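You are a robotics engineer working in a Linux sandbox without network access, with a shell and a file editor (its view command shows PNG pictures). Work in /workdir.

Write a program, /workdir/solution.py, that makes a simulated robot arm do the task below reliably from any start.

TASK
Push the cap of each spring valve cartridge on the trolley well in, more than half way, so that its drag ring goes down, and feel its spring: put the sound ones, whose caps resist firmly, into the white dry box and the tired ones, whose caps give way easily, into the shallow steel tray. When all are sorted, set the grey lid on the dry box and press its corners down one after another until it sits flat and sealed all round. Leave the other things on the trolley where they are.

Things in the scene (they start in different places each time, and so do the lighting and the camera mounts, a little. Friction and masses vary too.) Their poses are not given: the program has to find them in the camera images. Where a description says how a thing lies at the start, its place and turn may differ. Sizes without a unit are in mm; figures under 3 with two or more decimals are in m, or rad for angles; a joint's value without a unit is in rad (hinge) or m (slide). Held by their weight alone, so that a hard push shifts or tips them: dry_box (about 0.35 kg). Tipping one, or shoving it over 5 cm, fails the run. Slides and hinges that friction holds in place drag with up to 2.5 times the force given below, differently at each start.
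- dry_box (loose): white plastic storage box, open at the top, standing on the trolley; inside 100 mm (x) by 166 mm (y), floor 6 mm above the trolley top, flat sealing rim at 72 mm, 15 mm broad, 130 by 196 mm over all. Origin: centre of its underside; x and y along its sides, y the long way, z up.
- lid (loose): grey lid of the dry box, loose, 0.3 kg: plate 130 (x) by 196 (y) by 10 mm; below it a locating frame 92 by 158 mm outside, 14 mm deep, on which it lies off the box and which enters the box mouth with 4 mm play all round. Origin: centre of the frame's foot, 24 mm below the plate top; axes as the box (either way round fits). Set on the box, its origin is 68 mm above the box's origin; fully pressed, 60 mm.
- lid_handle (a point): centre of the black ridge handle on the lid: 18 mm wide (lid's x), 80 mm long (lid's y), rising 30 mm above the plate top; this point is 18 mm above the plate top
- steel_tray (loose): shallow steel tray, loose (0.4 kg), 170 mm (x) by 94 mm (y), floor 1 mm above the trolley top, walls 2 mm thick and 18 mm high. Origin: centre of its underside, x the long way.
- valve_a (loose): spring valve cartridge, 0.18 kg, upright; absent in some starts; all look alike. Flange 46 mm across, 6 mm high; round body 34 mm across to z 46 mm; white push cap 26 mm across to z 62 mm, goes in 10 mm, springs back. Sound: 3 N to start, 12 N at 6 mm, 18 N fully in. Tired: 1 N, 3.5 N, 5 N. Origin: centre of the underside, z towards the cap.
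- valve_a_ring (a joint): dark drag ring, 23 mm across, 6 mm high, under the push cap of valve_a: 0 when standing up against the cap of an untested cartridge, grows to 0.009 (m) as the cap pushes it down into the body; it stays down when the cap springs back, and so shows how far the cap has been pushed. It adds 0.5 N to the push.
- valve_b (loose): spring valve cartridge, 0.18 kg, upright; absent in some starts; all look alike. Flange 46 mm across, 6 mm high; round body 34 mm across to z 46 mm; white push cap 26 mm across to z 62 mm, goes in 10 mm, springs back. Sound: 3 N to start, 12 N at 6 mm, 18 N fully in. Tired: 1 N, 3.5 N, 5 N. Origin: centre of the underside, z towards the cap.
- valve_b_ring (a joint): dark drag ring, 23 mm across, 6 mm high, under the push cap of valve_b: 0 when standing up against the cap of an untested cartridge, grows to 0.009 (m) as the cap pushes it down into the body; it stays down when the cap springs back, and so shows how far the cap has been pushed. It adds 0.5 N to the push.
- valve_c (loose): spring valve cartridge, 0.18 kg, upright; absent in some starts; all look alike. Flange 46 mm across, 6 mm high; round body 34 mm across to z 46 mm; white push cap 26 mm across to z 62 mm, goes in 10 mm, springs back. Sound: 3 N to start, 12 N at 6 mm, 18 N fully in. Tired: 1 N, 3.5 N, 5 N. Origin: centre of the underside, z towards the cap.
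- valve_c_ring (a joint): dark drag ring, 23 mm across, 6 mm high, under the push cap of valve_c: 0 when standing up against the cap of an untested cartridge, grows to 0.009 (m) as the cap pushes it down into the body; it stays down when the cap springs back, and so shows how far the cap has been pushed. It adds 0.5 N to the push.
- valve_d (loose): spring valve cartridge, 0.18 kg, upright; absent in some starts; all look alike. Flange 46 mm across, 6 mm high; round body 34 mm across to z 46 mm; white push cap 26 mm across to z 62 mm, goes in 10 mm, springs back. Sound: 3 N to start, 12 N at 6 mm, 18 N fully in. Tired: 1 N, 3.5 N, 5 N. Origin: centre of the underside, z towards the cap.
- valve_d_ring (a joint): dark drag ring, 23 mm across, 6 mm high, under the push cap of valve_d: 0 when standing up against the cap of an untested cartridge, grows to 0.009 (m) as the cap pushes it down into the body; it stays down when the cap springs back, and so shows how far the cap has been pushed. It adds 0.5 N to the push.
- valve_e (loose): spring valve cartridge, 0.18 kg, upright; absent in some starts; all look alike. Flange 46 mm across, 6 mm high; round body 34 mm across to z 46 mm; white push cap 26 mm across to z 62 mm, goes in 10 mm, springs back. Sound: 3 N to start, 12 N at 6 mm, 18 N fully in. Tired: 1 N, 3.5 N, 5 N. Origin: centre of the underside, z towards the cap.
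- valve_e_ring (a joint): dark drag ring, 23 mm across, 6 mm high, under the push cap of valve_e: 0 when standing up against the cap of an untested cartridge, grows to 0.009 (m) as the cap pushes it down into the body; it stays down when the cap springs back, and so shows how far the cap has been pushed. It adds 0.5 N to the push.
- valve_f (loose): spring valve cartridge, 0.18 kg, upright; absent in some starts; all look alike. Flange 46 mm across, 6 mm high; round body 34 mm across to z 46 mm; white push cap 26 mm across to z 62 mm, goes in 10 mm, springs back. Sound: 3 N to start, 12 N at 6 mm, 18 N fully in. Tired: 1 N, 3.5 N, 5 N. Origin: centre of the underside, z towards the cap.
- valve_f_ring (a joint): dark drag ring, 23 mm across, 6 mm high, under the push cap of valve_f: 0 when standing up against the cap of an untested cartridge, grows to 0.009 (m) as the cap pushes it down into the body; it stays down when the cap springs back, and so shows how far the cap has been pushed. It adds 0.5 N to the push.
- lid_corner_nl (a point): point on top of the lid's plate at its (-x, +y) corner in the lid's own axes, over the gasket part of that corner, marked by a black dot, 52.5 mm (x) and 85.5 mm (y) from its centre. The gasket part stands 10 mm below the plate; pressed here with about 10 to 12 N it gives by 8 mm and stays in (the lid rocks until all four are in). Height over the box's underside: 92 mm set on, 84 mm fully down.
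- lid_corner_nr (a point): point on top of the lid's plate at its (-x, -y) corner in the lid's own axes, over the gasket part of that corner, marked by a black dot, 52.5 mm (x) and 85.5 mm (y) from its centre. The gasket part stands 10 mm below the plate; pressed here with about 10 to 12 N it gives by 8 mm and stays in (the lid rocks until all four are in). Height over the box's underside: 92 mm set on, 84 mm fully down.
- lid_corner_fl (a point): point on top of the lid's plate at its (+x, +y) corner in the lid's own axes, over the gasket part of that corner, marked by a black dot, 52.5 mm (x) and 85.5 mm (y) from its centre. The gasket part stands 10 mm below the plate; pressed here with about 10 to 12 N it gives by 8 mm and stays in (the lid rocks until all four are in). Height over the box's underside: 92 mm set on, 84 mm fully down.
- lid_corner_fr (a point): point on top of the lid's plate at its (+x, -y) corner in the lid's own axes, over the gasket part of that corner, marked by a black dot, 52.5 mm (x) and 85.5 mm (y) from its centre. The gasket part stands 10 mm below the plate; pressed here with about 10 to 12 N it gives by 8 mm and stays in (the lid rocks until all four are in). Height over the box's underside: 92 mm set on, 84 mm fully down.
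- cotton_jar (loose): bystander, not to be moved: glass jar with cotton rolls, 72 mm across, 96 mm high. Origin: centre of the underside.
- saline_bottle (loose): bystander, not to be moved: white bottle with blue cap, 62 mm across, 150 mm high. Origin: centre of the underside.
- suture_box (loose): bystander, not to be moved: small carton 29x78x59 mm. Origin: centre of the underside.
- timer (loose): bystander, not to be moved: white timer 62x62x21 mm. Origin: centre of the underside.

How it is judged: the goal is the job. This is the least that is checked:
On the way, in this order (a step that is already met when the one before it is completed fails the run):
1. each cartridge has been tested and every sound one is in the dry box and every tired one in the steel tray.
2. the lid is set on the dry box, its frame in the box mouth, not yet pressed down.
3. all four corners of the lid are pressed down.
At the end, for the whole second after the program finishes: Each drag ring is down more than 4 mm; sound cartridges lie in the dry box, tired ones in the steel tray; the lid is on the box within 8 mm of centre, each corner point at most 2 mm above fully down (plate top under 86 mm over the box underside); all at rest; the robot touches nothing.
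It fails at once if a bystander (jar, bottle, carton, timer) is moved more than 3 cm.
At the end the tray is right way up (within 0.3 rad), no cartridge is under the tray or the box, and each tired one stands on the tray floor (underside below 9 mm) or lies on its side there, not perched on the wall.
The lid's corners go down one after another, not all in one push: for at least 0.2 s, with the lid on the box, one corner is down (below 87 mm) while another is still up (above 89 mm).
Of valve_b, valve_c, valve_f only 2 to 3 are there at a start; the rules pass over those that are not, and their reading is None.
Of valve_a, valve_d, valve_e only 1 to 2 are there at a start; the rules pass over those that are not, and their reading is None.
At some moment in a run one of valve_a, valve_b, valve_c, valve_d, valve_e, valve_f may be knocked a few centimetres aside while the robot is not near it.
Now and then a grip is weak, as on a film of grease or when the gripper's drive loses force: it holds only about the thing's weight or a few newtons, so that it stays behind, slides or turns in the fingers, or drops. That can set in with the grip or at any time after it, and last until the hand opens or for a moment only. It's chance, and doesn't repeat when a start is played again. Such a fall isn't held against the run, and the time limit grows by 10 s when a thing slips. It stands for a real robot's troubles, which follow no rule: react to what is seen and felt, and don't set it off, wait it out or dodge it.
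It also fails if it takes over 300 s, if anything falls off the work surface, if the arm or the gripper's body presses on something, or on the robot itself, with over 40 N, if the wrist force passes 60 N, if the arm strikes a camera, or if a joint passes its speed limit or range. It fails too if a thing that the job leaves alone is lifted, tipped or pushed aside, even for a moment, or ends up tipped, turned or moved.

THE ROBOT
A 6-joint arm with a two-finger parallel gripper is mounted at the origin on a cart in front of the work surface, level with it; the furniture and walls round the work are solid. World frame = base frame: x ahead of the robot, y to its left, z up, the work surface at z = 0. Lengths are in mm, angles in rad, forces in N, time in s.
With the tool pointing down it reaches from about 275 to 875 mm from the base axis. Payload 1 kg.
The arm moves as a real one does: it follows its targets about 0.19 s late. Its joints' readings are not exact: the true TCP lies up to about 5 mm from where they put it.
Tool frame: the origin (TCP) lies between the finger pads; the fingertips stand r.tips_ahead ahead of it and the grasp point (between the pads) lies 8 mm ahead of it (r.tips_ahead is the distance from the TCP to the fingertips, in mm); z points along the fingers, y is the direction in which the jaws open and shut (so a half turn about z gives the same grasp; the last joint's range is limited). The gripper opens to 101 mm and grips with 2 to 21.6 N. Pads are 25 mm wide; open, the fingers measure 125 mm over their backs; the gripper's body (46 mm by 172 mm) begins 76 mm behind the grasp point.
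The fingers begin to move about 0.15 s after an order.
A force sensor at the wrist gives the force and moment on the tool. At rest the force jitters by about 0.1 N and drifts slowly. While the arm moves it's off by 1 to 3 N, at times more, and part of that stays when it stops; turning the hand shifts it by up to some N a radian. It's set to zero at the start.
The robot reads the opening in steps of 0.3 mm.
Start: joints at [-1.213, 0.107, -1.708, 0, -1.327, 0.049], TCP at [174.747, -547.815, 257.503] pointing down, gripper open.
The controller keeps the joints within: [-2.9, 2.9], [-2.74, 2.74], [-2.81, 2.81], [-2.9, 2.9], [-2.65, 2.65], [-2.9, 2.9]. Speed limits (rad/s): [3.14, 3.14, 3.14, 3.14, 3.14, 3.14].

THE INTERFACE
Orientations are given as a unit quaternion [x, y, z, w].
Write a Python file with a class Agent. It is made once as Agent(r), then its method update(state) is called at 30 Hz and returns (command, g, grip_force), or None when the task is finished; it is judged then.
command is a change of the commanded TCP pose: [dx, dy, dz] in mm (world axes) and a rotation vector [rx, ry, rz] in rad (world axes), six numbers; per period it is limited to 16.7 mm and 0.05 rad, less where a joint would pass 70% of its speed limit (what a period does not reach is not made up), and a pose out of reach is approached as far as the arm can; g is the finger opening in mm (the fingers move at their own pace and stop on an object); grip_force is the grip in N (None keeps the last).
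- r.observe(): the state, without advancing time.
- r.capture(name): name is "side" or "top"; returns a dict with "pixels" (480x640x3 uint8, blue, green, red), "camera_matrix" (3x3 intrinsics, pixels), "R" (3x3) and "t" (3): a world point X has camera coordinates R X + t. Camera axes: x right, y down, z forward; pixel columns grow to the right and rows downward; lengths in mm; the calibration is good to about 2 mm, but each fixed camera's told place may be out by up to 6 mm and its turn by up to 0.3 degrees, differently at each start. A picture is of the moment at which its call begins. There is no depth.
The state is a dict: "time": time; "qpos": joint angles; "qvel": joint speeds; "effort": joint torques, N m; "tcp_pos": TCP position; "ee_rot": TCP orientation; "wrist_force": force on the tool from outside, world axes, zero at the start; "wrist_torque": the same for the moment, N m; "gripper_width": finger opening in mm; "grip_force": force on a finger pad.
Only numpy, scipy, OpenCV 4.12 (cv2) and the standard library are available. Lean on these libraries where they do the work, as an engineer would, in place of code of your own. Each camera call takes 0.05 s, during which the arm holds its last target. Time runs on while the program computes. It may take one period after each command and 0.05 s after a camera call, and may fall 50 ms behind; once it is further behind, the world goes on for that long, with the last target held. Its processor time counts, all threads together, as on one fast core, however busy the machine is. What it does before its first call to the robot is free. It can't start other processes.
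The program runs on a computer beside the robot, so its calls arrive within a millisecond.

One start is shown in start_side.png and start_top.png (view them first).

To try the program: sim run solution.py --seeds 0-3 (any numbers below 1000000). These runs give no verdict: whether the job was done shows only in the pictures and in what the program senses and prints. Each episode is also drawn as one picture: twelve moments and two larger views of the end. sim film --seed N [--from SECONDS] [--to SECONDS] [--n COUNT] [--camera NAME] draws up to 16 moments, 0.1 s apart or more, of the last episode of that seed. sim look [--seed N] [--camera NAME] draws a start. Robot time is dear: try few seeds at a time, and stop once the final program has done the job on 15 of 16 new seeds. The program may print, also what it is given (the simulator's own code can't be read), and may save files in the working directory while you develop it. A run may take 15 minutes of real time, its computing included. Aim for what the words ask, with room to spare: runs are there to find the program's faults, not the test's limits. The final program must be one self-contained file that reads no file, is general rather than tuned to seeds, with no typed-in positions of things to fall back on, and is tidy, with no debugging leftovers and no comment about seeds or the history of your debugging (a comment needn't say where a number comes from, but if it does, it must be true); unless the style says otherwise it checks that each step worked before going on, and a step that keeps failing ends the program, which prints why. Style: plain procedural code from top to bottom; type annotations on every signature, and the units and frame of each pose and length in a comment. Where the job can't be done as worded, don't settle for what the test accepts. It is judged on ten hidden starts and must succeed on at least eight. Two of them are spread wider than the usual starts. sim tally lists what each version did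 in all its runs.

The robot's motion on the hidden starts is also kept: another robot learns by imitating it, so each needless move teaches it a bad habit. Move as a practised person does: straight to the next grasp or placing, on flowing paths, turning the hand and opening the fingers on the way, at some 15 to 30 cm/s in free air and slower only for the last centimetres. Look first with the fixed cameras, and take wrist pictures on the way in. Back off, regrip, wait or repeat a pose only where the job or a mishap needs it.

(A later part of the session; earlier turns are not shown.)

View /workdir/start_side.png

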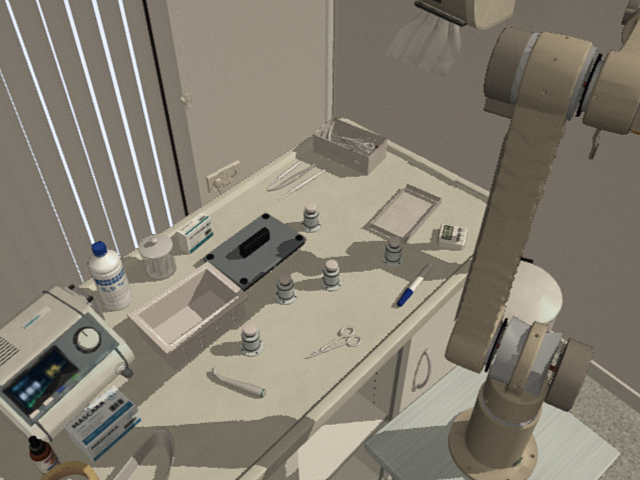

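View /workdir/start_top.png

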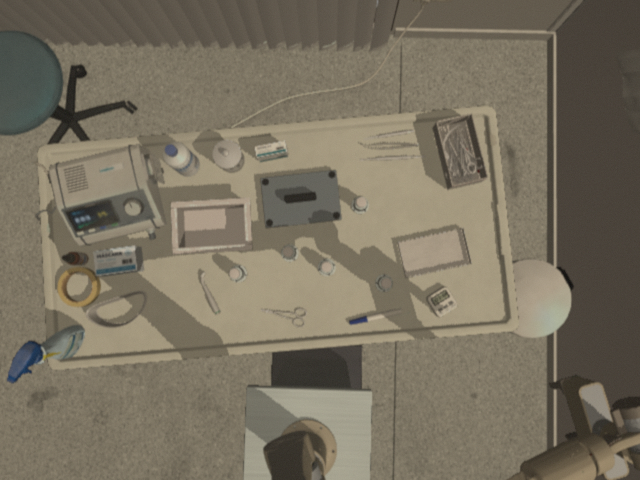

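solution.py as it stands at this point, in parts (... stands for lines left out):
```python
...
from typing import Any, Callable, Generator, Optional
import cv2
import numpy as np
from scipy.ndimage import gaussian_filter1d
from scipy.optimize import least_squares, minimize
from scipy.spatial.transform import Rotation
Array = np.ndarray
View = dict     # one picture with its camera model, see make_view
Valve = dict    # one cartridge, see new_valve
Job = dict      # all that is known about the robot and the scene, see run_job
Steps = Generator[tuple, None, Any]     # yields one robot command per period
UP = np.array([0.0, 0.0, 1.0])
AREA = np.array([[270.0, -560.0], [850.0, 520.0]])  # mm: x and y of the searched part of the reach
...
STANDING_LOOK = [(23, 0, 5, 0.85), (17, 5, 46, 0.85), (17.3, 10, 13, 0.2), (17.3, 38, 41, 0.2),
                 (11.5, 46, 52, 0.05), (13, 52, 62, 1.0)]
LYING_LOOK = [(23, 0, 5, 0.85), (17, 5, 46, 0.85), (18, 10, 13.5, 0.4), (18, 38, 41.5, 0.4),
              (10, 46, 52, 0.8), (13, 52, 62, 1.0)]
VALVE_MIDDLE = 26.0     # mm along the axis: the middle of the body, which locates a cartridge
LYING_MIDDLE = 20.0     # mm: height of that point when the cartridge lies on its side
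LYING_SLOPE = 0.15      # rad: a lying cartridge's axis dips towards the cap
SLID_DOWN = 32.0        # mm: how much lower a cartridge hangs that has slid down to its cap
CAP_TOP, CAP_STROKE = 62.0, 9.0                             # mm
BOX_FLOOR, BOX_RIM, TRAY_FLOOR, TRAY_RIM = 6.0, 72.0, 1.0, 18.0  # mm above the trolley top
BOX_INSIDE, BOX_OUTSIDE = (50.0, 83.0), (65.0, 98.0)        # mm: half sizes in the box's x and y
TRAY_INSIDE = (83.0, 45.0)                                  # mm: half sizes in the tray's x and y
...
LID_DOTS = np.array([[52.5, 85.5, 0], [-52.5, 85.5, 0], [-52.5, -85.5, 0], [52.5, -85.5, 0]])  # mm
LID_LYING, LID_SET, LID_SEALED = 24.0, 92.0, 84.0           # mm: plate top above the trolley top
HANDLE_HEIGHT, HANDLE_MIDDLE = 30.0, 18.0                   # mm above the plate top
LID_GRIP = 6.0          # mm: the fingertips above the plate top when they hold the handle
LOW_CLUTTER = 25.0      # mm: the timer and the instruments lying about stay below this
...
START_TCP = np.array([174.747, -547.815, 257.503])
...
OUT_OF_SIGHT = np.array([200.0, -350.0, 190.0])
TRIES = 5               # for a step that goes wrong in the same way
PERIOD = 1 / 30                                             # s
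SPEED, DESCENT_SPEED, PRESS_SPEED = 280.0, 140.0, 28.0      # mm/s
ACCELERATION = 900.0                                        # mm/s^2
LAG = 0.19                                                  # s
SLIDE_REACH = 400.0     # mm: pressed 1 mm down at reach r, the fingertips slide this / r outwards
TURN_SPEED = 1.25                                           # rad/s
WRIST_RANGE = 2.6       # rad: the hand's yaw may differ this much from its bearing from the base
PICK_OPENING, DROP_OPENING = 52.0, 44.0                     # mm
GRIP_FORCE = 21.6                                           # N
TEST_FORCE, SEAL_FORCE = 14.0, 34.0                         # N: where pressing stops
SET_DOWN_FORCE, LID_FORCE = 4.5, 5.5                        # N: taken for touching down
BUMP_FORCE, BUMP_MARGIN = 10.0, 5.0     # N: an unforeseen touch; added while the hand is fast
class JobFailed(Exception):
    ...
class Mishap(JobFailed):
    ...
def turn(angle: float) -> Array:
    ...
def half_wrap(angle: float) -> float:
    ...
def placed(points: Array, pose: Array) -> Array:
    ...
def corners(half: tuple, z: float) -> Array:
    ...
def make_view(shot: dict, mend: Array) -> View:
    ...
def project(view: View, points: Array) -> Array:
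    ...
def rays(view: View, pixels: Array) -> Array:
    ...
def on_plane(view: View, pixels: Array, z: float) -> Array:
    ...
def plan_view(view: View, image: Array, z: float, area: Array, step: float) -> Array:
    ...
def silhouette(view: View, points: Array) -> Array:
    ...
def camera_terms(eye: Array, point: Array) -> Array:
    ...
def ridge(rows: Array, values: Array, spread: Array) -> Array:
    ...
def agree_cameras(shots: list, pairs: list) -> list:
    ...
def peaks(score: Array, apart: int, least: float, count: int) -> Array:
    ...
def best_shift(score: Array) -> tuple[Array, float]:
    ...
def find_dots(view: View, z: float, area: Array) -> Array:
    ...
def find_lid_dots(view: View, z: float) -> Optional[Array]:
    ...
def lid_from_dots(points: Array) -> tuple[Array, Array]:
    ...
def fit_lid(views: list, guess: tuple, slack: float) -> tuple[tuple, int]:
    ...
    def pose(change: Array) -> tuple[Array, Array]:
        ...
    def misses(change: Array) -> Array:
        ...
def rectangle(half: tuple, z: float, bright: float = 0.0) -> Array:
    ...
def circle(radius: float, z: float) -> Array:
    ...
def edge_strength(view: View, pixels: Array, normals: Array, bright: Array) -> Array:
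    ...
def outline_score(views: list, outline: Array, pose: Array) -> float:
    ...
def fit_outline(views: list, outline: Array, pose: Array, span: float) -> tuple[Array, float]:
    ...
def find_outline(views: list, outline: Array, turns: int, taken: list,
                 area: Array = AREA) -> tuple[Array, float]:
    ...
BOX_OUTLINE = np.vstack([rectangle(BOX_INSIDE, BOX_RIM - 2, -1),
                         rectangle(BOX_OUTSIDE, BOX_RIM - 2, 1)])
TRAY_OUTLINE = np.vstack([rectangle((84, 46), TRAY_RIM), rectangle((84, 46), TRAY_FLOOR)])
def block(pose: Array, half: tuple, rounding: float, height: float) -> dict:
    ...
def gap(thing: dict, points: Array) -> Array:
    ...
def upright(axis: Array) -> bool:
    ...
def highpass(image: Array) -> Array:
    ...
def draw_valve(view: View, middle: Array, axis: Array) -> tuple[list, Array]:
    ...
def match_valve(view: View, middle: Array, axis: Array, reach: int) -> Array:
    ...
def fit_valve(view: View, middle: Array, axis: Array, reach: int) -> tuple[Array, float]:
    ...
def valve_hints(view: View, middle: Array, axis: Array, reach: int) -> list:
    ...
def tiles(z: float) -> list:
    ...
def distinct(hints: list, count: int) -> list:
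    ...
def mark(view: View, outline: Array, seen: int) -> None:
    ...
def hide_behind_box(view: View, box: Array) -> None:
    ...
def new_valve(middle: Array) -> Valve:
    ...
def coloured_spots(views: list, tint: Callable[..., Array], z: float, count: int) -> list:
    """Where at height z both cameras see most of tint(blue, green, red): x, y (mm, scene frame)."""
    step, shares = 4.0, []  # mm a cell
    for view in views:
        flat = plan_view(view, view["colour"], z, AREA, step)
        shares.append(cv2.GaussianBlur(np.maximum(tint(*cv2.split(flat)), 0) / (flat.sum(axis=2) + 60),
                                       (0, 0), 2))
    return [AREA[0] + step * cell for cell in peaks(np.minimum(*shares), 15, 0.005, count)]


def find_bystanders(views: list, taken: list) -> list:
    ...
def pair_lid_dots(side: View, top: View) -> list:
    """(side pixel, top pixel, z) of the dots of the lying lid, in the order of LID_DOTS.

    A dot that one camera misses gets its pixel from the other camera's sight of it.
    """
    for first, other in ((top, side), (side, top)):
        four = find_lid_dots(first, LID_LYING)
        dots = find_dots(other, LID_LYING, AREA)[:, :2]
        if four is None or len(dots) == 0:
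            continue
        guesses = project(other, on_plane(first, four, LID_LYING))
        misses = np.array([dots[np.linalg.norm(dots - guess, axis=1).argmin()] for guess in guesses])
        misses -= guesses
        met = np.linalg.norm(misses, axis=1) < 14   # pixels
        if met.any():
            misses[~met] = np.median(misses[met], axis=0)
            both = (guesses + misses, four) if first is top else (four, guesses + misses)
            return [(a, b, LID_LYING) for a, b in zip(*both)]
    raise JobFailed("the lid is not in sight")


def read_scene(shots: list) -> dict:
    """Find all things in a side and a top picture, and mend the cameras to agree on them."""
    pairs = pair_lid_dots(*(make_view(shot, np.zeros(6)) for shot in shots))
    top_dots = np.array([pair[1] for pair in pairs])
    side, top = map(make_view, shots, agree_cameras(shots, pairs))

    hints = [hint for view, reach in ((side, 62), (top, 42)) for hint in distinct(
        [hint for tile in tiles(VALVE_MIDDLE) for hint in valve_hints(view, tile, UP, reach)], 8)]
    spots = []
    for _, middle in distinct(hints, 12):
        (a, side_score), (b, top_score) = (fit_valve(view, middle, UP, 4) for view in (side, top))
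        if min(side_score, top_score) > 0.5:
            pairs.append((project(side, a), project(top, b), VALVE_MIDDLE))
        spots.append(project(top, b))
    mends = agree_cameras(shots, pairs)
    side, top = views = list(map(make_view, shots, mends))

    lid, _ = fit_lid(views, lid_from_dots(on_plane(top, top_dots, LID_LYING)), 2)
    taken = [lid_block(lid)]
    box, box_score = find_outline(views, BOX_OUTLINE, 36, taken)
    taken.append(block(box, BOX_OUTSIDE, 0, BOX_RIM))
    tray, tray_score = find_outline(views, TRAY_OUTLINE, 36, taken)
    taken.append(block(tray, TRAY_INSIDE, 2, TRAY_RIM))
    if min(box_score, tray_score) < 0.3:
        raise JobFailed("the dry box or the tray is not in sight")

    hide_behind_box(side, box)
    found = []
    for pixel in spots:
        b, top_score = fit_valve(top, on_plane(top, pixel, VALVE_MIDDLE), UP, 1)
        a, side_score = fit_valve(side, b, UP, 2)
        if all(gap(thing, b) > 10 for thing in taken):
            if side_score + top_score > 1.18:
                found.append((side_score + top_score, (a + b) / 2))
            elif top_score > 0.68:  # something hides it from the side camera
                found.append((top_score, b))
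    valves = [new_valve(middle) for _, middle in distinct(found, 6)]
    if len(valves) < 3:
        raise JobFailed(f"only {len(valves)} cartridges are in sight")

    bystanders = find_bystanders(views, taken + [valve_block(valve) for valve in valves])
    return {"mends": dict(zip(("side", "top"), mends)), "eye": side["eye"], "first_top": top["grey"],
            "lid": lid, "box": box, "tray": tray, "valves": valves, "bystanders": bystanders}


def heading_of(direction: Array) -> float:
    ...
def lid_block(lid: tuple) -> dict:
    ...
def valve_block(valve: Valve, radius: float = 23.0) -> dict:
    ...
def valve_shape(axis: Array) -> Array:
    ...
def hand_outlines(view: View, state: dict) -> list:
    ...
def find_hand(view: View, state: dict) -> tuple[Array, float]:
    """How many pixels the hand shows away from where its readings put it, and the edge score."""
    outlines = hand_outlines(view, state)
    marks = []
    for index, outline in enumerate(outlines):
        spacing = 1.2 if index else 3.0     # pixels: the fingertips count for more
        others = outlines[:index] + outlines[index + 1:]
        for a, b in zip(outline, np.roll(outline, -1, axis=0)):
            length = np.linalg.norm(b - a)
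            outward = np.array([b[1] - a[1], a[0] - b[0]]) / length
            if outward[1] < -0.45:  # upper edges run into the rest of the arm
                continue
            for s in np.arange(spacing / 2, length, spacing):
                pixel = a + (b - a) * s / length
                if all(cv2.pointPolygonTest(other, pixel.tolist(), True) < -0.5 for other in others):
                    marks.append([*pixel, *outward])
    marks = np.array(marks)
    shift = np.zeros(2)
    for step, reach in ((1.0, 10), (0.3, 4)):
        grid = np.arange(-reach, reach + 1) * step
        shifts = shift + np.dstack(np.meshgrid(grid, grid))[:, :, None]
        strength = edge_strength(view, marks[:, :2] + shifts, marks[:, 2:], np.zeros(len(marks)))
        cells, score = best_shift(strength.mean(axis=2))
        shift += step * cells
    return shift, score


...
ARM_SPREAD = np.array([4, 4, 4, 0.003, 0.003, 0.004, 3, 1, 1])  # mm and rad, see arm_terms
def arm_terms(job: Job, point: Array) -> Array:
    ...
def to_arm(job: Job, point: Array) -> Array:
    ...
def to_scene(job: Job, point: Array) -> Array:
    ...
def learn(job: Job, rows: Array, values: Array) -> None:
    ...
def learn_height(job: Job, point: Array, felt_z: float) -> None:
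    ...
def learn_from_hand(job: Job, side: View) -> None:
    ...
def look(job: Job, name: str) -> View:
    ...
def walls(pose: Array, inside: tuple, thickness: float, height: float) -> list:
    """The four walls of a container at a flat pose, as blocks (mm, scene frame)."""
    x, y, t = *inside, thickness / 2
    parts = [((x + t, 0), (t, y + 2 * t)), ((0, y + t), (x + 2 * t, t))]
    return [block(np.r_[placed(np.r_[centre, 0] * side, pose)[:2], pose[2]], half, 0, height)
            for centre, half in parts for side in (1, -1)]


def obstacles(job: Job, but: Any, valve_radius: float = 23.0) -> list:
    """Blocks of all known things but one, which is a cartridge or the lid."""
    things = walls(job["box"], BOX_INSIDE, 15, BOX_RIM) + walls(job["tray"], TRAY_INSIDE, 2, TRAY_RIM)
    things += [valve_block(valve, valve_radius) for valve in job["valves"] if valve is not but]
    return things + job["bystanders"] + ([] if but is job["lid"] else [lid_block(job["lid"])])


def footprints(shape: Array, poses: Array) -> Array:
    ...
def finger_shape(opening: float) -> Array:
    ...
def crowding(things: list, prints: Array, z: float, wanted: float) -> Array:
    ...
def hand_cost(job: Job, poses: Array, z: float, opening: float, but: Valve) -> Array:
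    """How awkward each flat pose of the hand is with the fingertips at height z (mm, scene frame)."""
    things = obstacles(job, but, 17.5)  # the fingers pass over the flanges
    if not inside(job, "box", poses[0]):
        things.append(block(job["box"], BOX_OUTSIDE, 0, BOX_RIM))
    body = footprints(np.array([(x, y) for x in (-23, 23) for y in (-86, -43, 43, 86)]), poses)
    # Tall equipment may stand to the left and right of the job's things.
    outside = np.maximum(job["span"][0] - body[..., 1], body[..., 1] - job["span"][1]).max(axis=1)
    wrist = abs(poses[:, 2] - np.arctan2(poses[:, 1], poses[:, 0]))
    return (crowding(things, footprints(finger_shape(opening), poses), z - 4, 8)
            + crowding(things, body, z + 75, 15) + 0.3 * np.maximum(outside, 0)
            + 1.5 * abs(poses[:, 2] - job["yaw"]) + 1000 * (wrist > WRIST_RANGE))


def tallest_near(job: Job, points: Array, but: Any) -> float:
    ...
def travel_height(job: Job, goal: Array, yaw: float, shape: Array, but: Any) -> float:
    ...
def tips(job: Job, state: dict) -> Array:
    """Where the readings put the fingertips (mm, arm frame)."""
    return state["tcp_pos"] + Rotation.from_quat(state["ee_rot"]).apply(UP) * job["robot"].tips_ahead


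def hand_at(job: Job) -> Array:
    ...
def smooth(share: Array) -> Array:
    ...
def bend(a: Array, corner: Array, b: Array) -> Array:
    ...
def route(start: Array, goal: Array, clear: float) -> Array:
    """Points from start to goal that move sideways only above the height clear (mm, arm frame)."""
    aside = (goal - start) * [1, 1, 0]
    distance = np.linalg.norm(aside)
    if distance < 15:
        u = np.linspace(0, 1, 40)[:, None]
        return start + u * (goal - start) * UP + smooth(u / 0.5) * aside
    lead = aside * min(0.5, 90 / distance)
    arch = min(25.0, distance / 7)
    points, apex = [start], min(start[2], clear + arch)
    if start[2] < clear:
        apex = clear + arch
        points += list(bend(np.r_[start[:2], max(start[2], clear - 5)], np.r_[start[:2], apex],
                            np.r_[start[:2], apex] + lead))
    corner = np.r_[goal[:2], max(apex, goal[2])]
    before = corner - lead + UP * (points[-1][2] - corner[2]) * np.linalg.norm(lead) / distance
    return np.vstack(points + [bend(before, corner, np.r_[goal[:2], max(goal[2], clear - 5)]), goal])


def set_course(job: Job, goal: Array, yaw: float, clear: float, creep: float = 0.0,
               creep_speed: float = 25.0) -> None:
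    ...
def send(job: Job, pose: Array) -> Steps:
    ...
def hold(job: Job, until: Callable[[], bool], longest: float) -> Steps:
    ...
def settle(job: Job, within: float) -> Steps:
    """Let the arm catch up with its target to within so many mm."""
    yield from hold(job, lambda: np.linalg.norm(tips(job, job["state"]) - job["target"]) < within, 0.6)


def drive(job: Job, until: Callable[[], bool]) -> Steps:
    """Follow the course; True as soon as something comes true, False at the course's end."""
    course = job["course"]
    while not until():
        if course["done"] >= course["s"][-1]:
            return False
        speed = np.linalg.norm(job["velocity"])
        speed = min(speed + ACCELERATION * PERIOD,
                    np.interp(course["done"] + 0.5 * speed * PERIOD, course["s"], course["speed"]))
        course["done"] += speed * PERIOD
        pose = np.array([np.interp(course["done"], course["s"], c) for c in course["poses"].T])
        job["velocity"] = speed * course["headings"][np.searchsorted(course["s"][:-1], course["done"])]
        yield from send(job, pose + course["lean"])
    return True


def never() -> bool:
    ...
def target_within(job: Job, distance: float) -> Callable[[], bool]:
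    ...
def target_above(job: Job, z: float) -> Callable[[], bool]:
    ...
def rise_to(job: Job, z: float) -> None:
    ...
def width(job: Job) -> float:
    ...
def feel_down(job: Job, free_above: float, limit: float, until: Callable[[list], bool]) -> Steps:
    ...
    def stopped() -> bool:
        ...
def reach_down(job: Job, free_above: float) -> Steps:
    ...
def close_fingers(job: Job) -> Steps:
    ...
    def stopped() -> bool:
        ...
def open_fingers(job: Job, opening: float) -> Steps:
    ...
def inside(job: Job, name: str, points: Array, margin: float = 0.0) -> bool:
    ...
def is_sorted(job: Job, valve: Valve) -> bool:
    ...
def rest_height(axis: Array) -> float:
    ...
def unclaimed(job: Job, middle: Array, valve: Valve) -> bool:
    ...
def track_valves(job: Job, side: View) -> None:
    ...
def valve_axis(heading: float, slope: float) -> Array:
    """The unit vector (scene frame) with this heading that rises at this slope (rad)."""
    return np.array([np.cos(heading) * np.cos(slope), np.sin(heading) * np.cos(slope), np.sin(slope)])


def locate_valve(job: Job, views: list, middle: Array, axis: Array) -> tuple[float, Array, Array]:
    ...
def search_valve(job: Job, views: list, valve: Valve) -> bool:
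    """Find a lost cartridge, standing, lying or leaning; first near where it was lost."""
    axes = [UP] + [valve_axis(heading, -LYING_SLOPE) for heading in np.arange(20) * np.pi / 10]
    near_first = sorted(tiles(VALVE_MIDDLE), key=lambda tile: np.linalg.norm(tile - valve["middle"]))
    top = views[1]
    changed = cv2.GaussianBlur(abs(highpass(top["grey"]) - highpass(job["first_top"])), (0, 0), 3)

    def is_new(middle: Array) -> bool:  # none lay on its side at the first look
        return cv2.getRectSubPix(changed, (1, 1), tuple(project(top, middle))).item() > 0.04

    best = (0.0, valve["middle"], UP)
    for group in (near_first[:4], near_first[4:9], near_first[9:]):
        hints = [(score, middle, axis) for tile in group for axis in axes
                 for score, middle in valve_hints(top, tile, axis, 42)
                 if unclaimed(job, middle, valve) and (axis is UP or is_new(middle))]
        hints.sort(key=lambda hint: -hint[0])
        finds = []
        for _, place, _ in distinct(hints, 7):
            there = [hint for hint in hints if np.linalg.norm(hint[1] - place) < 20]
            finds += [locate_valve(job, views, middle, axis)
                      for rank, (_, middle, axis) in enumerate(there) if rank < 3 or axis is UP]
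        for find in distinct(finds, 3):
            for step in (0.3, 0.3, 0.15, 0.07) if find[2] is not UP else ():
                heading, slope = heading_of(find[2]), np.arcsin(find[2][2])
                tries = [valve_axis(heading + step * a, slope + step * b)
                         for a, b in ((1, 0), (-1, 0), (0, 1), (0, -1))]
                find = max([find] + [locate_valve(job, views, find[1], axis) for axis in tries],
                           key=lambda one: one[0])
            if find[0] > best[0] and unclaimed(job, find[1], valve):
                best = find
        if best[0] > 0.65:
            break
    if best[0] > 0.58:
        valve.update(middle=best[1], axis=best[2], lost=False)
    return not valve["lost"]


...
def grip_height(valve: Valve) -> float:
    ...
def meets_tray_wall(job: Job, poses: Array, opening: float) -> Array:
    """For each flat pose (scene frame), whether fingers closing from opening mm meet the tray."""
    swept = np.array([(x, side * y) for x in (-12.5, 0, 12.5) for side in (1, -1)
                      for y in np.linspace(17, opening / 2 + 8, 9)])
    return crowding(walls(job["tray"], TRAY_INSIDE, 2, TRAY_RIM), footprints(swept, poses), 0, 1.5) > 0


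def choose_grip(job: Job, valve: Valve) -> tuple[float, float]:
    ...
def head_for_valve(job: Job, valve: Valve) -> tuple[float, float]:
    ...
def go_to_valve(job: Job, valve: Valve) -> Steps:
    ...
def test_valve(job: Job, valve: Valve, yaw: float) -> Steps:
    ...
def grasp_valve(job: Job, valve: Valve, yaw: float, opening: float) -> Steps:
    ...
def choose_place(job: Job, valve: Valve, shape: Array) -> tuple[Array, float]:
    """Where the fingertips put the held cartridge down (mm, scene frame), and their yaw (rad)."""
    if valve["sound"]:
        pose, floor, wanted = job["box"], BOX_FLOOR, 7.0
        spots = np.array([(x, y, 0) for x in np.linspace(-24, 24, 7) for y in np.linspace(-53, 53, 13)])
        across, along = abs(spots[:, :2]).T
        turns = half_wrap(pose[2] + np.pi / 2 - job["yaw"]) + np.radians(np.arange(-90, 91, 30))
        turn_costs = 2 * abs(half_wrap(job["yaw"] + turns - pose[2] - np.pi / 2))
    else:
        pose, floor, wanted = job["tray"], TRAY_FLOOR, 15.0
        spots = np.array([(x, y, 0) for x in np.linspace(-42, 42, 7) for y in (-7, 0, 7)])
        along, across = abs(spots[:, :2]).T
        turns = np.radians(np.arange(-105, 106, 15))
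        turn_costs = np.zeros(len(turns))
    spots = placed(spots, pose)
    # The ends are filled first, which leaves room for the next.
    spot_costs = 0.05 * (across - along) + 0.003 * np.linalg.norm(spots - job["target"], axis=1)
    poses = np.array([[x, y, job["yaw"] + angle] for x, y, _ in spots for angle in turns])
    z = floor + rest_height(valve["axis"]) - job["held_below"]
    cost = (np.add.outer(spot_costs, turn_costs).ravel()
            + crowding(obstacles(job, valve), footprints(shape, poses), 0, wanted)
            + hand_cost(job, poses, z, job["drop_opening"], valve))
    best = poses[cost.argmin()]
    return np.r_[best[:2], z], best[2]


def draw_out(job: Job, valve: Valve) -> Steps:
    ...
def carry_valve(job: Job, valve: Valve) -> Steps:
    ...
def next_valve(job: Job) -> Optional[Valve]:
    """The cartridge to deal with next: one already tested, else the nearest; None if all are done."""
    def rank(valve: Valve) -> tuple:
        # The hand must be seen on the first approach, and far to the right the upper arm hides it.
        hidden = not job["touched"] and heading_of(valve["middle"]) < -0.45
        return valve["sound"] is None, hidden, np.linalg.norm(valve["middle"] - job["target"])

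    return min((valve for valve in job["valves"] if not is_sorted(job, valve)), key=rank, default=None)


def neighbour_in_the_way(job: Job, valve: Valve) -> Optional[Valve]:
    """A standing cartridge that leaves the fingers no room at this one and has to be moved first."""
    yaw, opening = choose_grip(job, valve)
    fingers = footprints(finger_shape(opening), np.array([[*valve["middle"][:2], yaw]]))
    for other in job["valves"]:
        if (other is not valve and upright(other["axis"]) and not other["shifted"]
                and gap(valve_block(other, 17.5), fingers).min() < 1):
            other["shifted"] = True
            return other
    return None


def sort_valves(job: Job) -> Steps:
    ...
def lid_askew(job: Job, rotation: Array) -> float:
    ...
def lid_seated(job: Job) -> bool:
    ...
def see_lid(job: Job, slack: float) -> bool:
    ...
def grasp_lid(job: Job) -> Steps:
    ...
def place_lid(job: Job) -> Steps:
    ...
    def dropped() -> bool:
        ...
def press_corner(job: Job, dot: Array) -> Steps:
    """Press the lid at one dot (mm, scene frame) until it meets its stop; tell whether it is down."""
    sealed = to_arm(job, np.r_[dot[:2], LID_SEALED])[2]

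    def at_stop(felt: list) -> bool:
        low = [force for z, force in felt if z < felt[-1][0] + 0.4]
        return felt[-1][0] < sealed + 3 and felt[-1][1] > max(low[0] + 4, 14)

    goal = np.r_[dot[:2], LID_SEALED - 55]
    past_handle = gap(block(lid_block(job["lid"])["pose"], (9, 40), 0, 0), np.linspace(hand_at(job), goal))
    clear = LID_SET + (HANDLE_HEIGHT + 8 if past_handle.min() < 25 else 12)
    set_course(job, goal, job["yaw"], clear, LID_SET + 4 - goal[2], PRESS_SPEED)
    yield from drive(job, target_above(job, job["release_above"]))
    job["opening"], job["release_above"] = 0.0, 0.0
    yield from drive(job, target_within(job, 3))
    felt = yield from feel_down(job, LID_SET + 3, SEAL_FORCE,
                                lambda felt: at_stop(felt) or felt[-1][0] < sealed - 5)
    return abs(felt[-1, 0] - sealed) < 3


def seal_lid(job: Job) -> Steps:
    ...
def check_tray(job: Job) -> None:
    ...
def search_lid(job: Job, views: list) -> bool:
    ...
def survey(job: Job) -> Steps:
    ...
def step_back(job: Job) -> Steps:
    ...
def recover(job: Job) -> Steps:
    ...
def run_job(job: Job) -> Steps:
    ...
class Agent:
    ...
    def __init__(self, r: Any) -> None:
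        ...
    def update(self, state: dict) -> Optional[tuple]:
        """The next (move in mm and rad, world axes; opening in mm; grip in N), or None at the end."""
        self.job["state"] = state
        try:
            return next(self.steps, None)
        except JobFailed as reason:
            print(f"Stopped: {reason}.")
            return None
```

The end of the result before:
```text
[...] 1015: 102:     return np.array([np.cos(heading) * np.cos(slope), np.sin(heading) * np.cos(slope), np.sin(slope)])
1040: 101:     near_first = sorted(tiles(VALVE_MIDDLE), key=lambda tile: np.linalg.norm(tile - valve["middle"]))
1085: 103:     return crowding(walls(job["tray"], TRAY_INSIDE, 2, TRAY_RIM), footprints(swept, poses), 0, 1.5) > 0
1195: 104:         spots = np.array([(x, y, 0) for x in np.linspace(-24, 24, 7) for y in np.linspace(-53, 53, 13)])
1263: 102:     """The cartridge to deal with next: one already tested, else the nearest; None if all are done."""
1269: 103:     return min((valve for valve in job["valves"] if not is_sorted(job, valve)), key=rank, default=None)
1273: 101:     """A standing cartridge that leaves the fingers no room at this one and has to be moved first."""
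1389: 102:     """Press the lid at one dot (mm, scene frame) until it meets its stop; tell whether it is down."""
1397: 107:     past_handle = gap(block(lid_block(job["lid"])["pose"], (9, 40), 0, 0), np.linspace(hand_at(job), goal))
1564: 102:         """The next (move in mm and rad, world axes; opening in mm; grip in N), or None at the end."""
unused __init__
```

```bash
cd /workdir && cat > e.py <<'EOF'
exec(open('ed.py').read())
rep('''        shares.append(cv2.GaussianBlur(np.maximum(tint(*cv2.split(flat)), 0) / (flat.sum(axis=2) + 60),
                                       (0, 0), 2))
''','''        share = np.maximum(tint(*cv2.split(flat)), 0) / (flat.sum(axis=2) + 60)
        shares.append(cv2.GaussianBlur(share, (0, 0), 2))
''')
rep('''        misses = np.array([dots[np.linalg.norm(dots - guess, axis=1).argmin()] for guess in guesses])
        misses -= guesses
''','''        misses = dots[np.linalg.norm(dots - guesses[:, None], axis=2).argmin(axis=1)] - guesses
''')
rep('''"eye": side["eye"], "first_top": top["grey"],
            "lid": lid, "box": box, "tray": tray, "valves": valves, "bystanders": bystanders}''','''"eye": side["eye"],
            "first_top": top["grey"], "lid": lid, "box": box, "tray": tray, "valves": valves,
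            "bystanders": bystanders}''')
rep('''True) < -0.5 for other in others):''','''True) < -0.5
                       for other in others):''')
rep('''def obstacles(job''','''def tray_walls(job: Job) -> list:
    """The four walls of the tray as blocks."""
    return walls(job["tray"], TRAY_INSIDE, 2, TRAY_RIM)


def obstacles(job''')
rep('BOX_RIM) + walls(job["tray"], TRAY_INSIDE, 2, TRAY_RIM)','BOX_RIM) + tray_walls(job)')
rep('crowding(walls(job["tray"], TRAY_INSIDE, 2, TRAY_RIM), ','crowding(tray_walls(job), ')
rep('How awkward each flat pose of the hand is with the fingertips at height z','How awkward each flat pose of the hand is with its tips at height z')
rep('''    return state["tcp_pos"] + Rotation.from_quat(state["ee_rot"]).apply(UP) * job["robot"].tips_ahead''','''    along_fingers = Rotation.from_quat(state["ee_rot"]).apply([0, 0, 1])
    return state["tcp_pos"] + job["robot"].tips_ahead * along_fingers''')
rep('''    return np.vstack(points + [bend(before, corner, np.r_[goal[:2], max(goal[2], clear - 5)]), goal])''','''    after = np.r_[goal[:2], max(goal[2], clear - 5)]
    return np.vstack(points + [bend(before, corner, after), goal])''')
rep('''    yield from hold(job, lambda: np.linalg.norm(tips(job, job["state"]) - job["target"]) < within, 0.6)''','''    yield from hold(job, lambda: np.linalg.norm(tips(job, job["state"]) - job["target"]) < within,
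                    0.6)''')
rep('''        job["velocity"] = speed * course["headings"][np.searchsorted(course["s"][:-1], course["done"])]''','''        index = np.searchsorted(course["s"][:-1], course["done"])
        job["velocity"] = speed * course["headings"][index]''')
rep('np.array([np.cos(heading) * np.cos(slope), np.sin(heading) * np.cos(slope), np.sin(slope)])','turn(heading) @ [np.cos(slope), 0, np.sin(slope)]')
rep('key=lambda tile: np.linalg.norm(tile - valve["middle"]))','key=lambda at: np.linalg.norm(at - valve["middle"]))')
rep('''np.linspace(-24, 24, 7) for y in''','''np.linspace(-24, 24, 7)
                          for y in''')
rep('The cartridge to deal with next: one already tested, else the nearest; None if all are done.','The next cartridge: one already tested, else the nearest; None if all are sorted.')
rep('''    return min((valve for valve in job["valves"] if not is_sorted(job, valve)), key=rank, default=None)''','''    waiting = [valve for valve in job["valves"] if not is_sorted(job, valve)]
    return min(waiting, key=rank, default=None)''')
rep('at this one and has to be moved first.','at this one and must go first.')
rep('until it meets its stop; tell whether it is down.','up to its stop; tell whether it is down.')
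rep('''    past_handle = gap(block(lid_block(job["lid"])["pose"], (9, 40), 0, 0), np.linspace(hand_at(job), goal))
''','''    handle = block(lid_block(job["lid"])["pose"], (9, 40), 0, LID_SET + HANDLE_HEIGHT)
    past_handle = gap(handle, np.linspace(hand_at(job), goal))
''')
rep('grip in N), or None at the end.','grip in N); None when over.')
save()
EOF
python3 e.py; grep -v '#DBG' work.py > solution.py; awk 'length>100{print FNR": "length": "$0}' solution.py; grep -n -i -e seed -e dbg -e debug -e 'print(' solution.py; sim run solution.py --seeds 200-203
```

```text
1559:            print("Done: the cartridges are sorted and the lid is sealed.")
1563:            print(f"At {job['state']['time']:.1f} s {mishap}.")
1582:            print(f"Stopped: {reason}.")
seed 200: ran (43.95 s, 0.82 s of it while the program computed)
  peaks (forces smoothed over 0.04 s; joint_speed as a share of its limit): {'wrist_N': 18.82, 'joint_speed': 0.54}
  printed:
    Done: the cartridges are sorted and the lid is sealed.
seed 201: ran (45.66 s, 0.92 s of it while the program computed)
  peaks (forces smoothed over 0.04 s; joint_speed as a share of its limit): {'wrist_N': 22.01, 'joint_speed': 0.32}
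  printed:
    Done: the cartridges are sorted and the lid is sealed.
seed 202: ran (44.13 s, 0.86 s of it while the program computed)
  peaks (forces smoothed over 0.04 s; joint_speed as a share of its limit): {'wrist_N': 21.89, 'joint_speed': 0.24}
  printed:
    Done: the cartridges are sorted and the lid is sealed.
seed 203: ran (45.93 s, 0.86 s of it while the program computed)
  peaks (forces smoothed over 0.04 s; joint_speed as a share of its limit): {'wrist_N': 21.69, 'joint_speed': 0.34}
  printed:
    Done: the cartridges are sorted and the lid is sealed.
seed 200 drawn, picture: /workdir/pics/film_72_200.png
seed 201 drawn, picture: /workdir/pics/film_72_201.png
seed 202 drawn, picture: /workdir/pics/film_72_202.png
seed 203 drawn, picture: /workdir/pics/film_72_203.png
4 run
```

View /workdir/pics/film_72_200.png

```bash
cd /workdir && sim run solution.py --seeds 204-207
```

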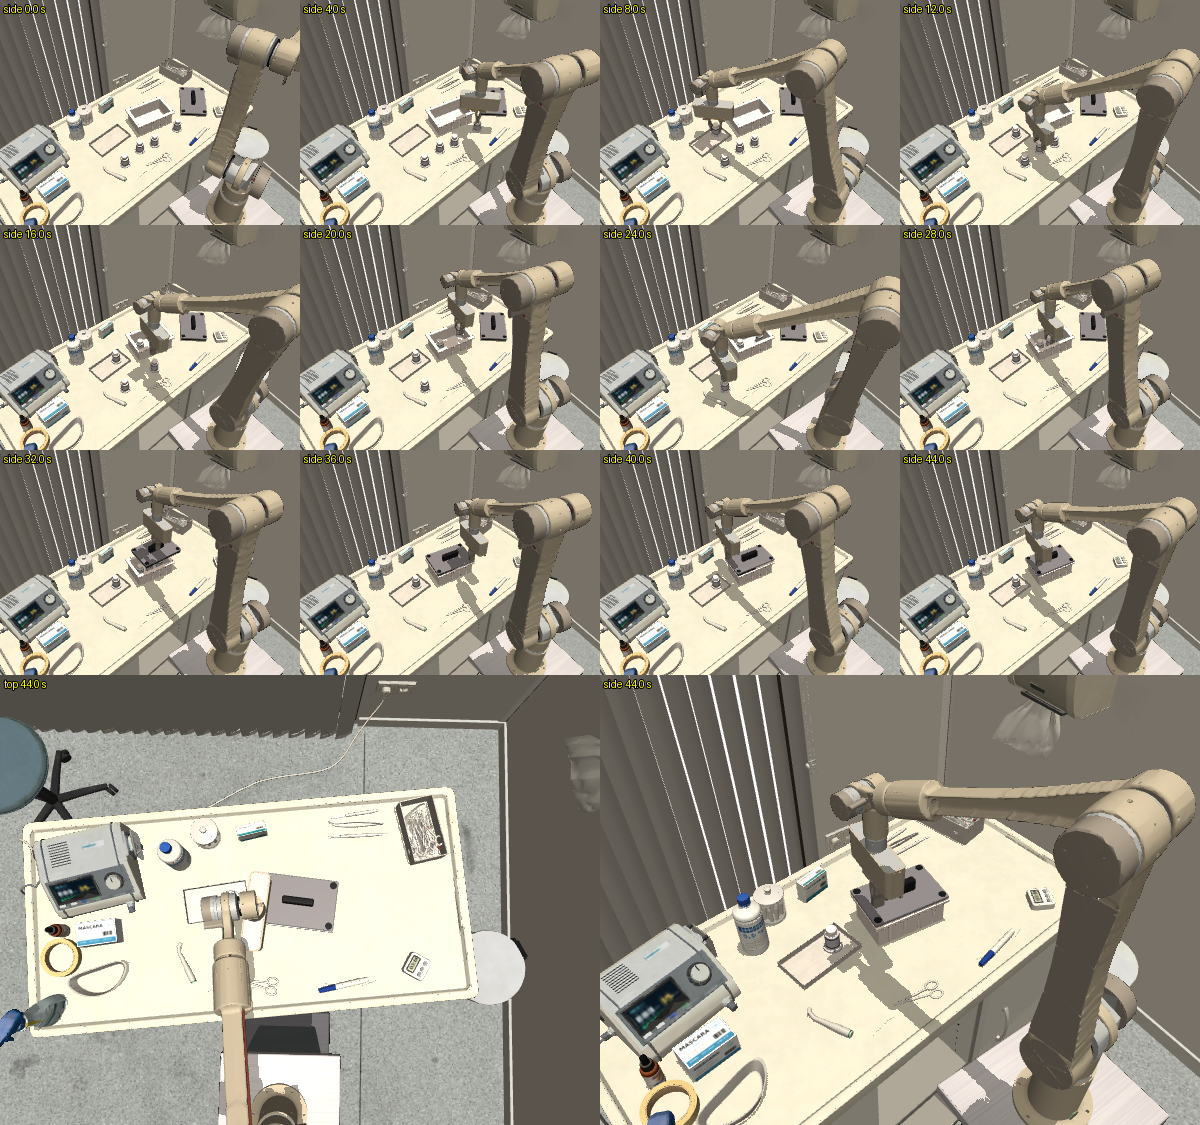

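```text
seed 204: ran (45.48 s, 0.88 s of it while the program computed)
  peaks (forces smoothed over 0.04 s; joint_speed as a share of its limit): {'wrist_N': 19.38, 'joint_speed': 0.45}
  printed:
    Done: the cartridges are sorted and the lid is sealed.
seed 205: ran (37.7 s, 0.87 s of it while the program computed)
  peaks (forces smoothed over 0.04 s; joint_speed as a share of its limit): {'wrist_N': 21.41, 'joint_speed': 0.51}
  printed:
    Done: the cartridges are sorted and the lid is sealed.
seed 206: ran (45.47 s, 0.87 s of it while the program computed)
  peaks (forces smoothed over 0.04 s; joint_speed as a share of its limit): {'wrist_N': 20.16, 'joint_speed': 0.3}
  printed:
    Done: the cartridges are sorted and the lid is sealed.
seed 207: ran (38.11 s, 0.88 s of it while the program computed)
  peaks (forces smoothed over 0.04 s; joint_speed as a share of its limit): {'wrist_N': 21.25, 'joint_speed': 0.33}
  printed:
    Done: the cartridges are sorted and the lid is sealed.
seed 204 drawn, picture: /workdir/pics/film_76_204.png
seed 205 drawn, picture: /workdir/pics/film_76_205.png
seed 206 drawn, picture: /workdir/pics/film_76_206.png
seed 207 drawn, picture: /workdir/pics/film_76_207.png
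4 run
```

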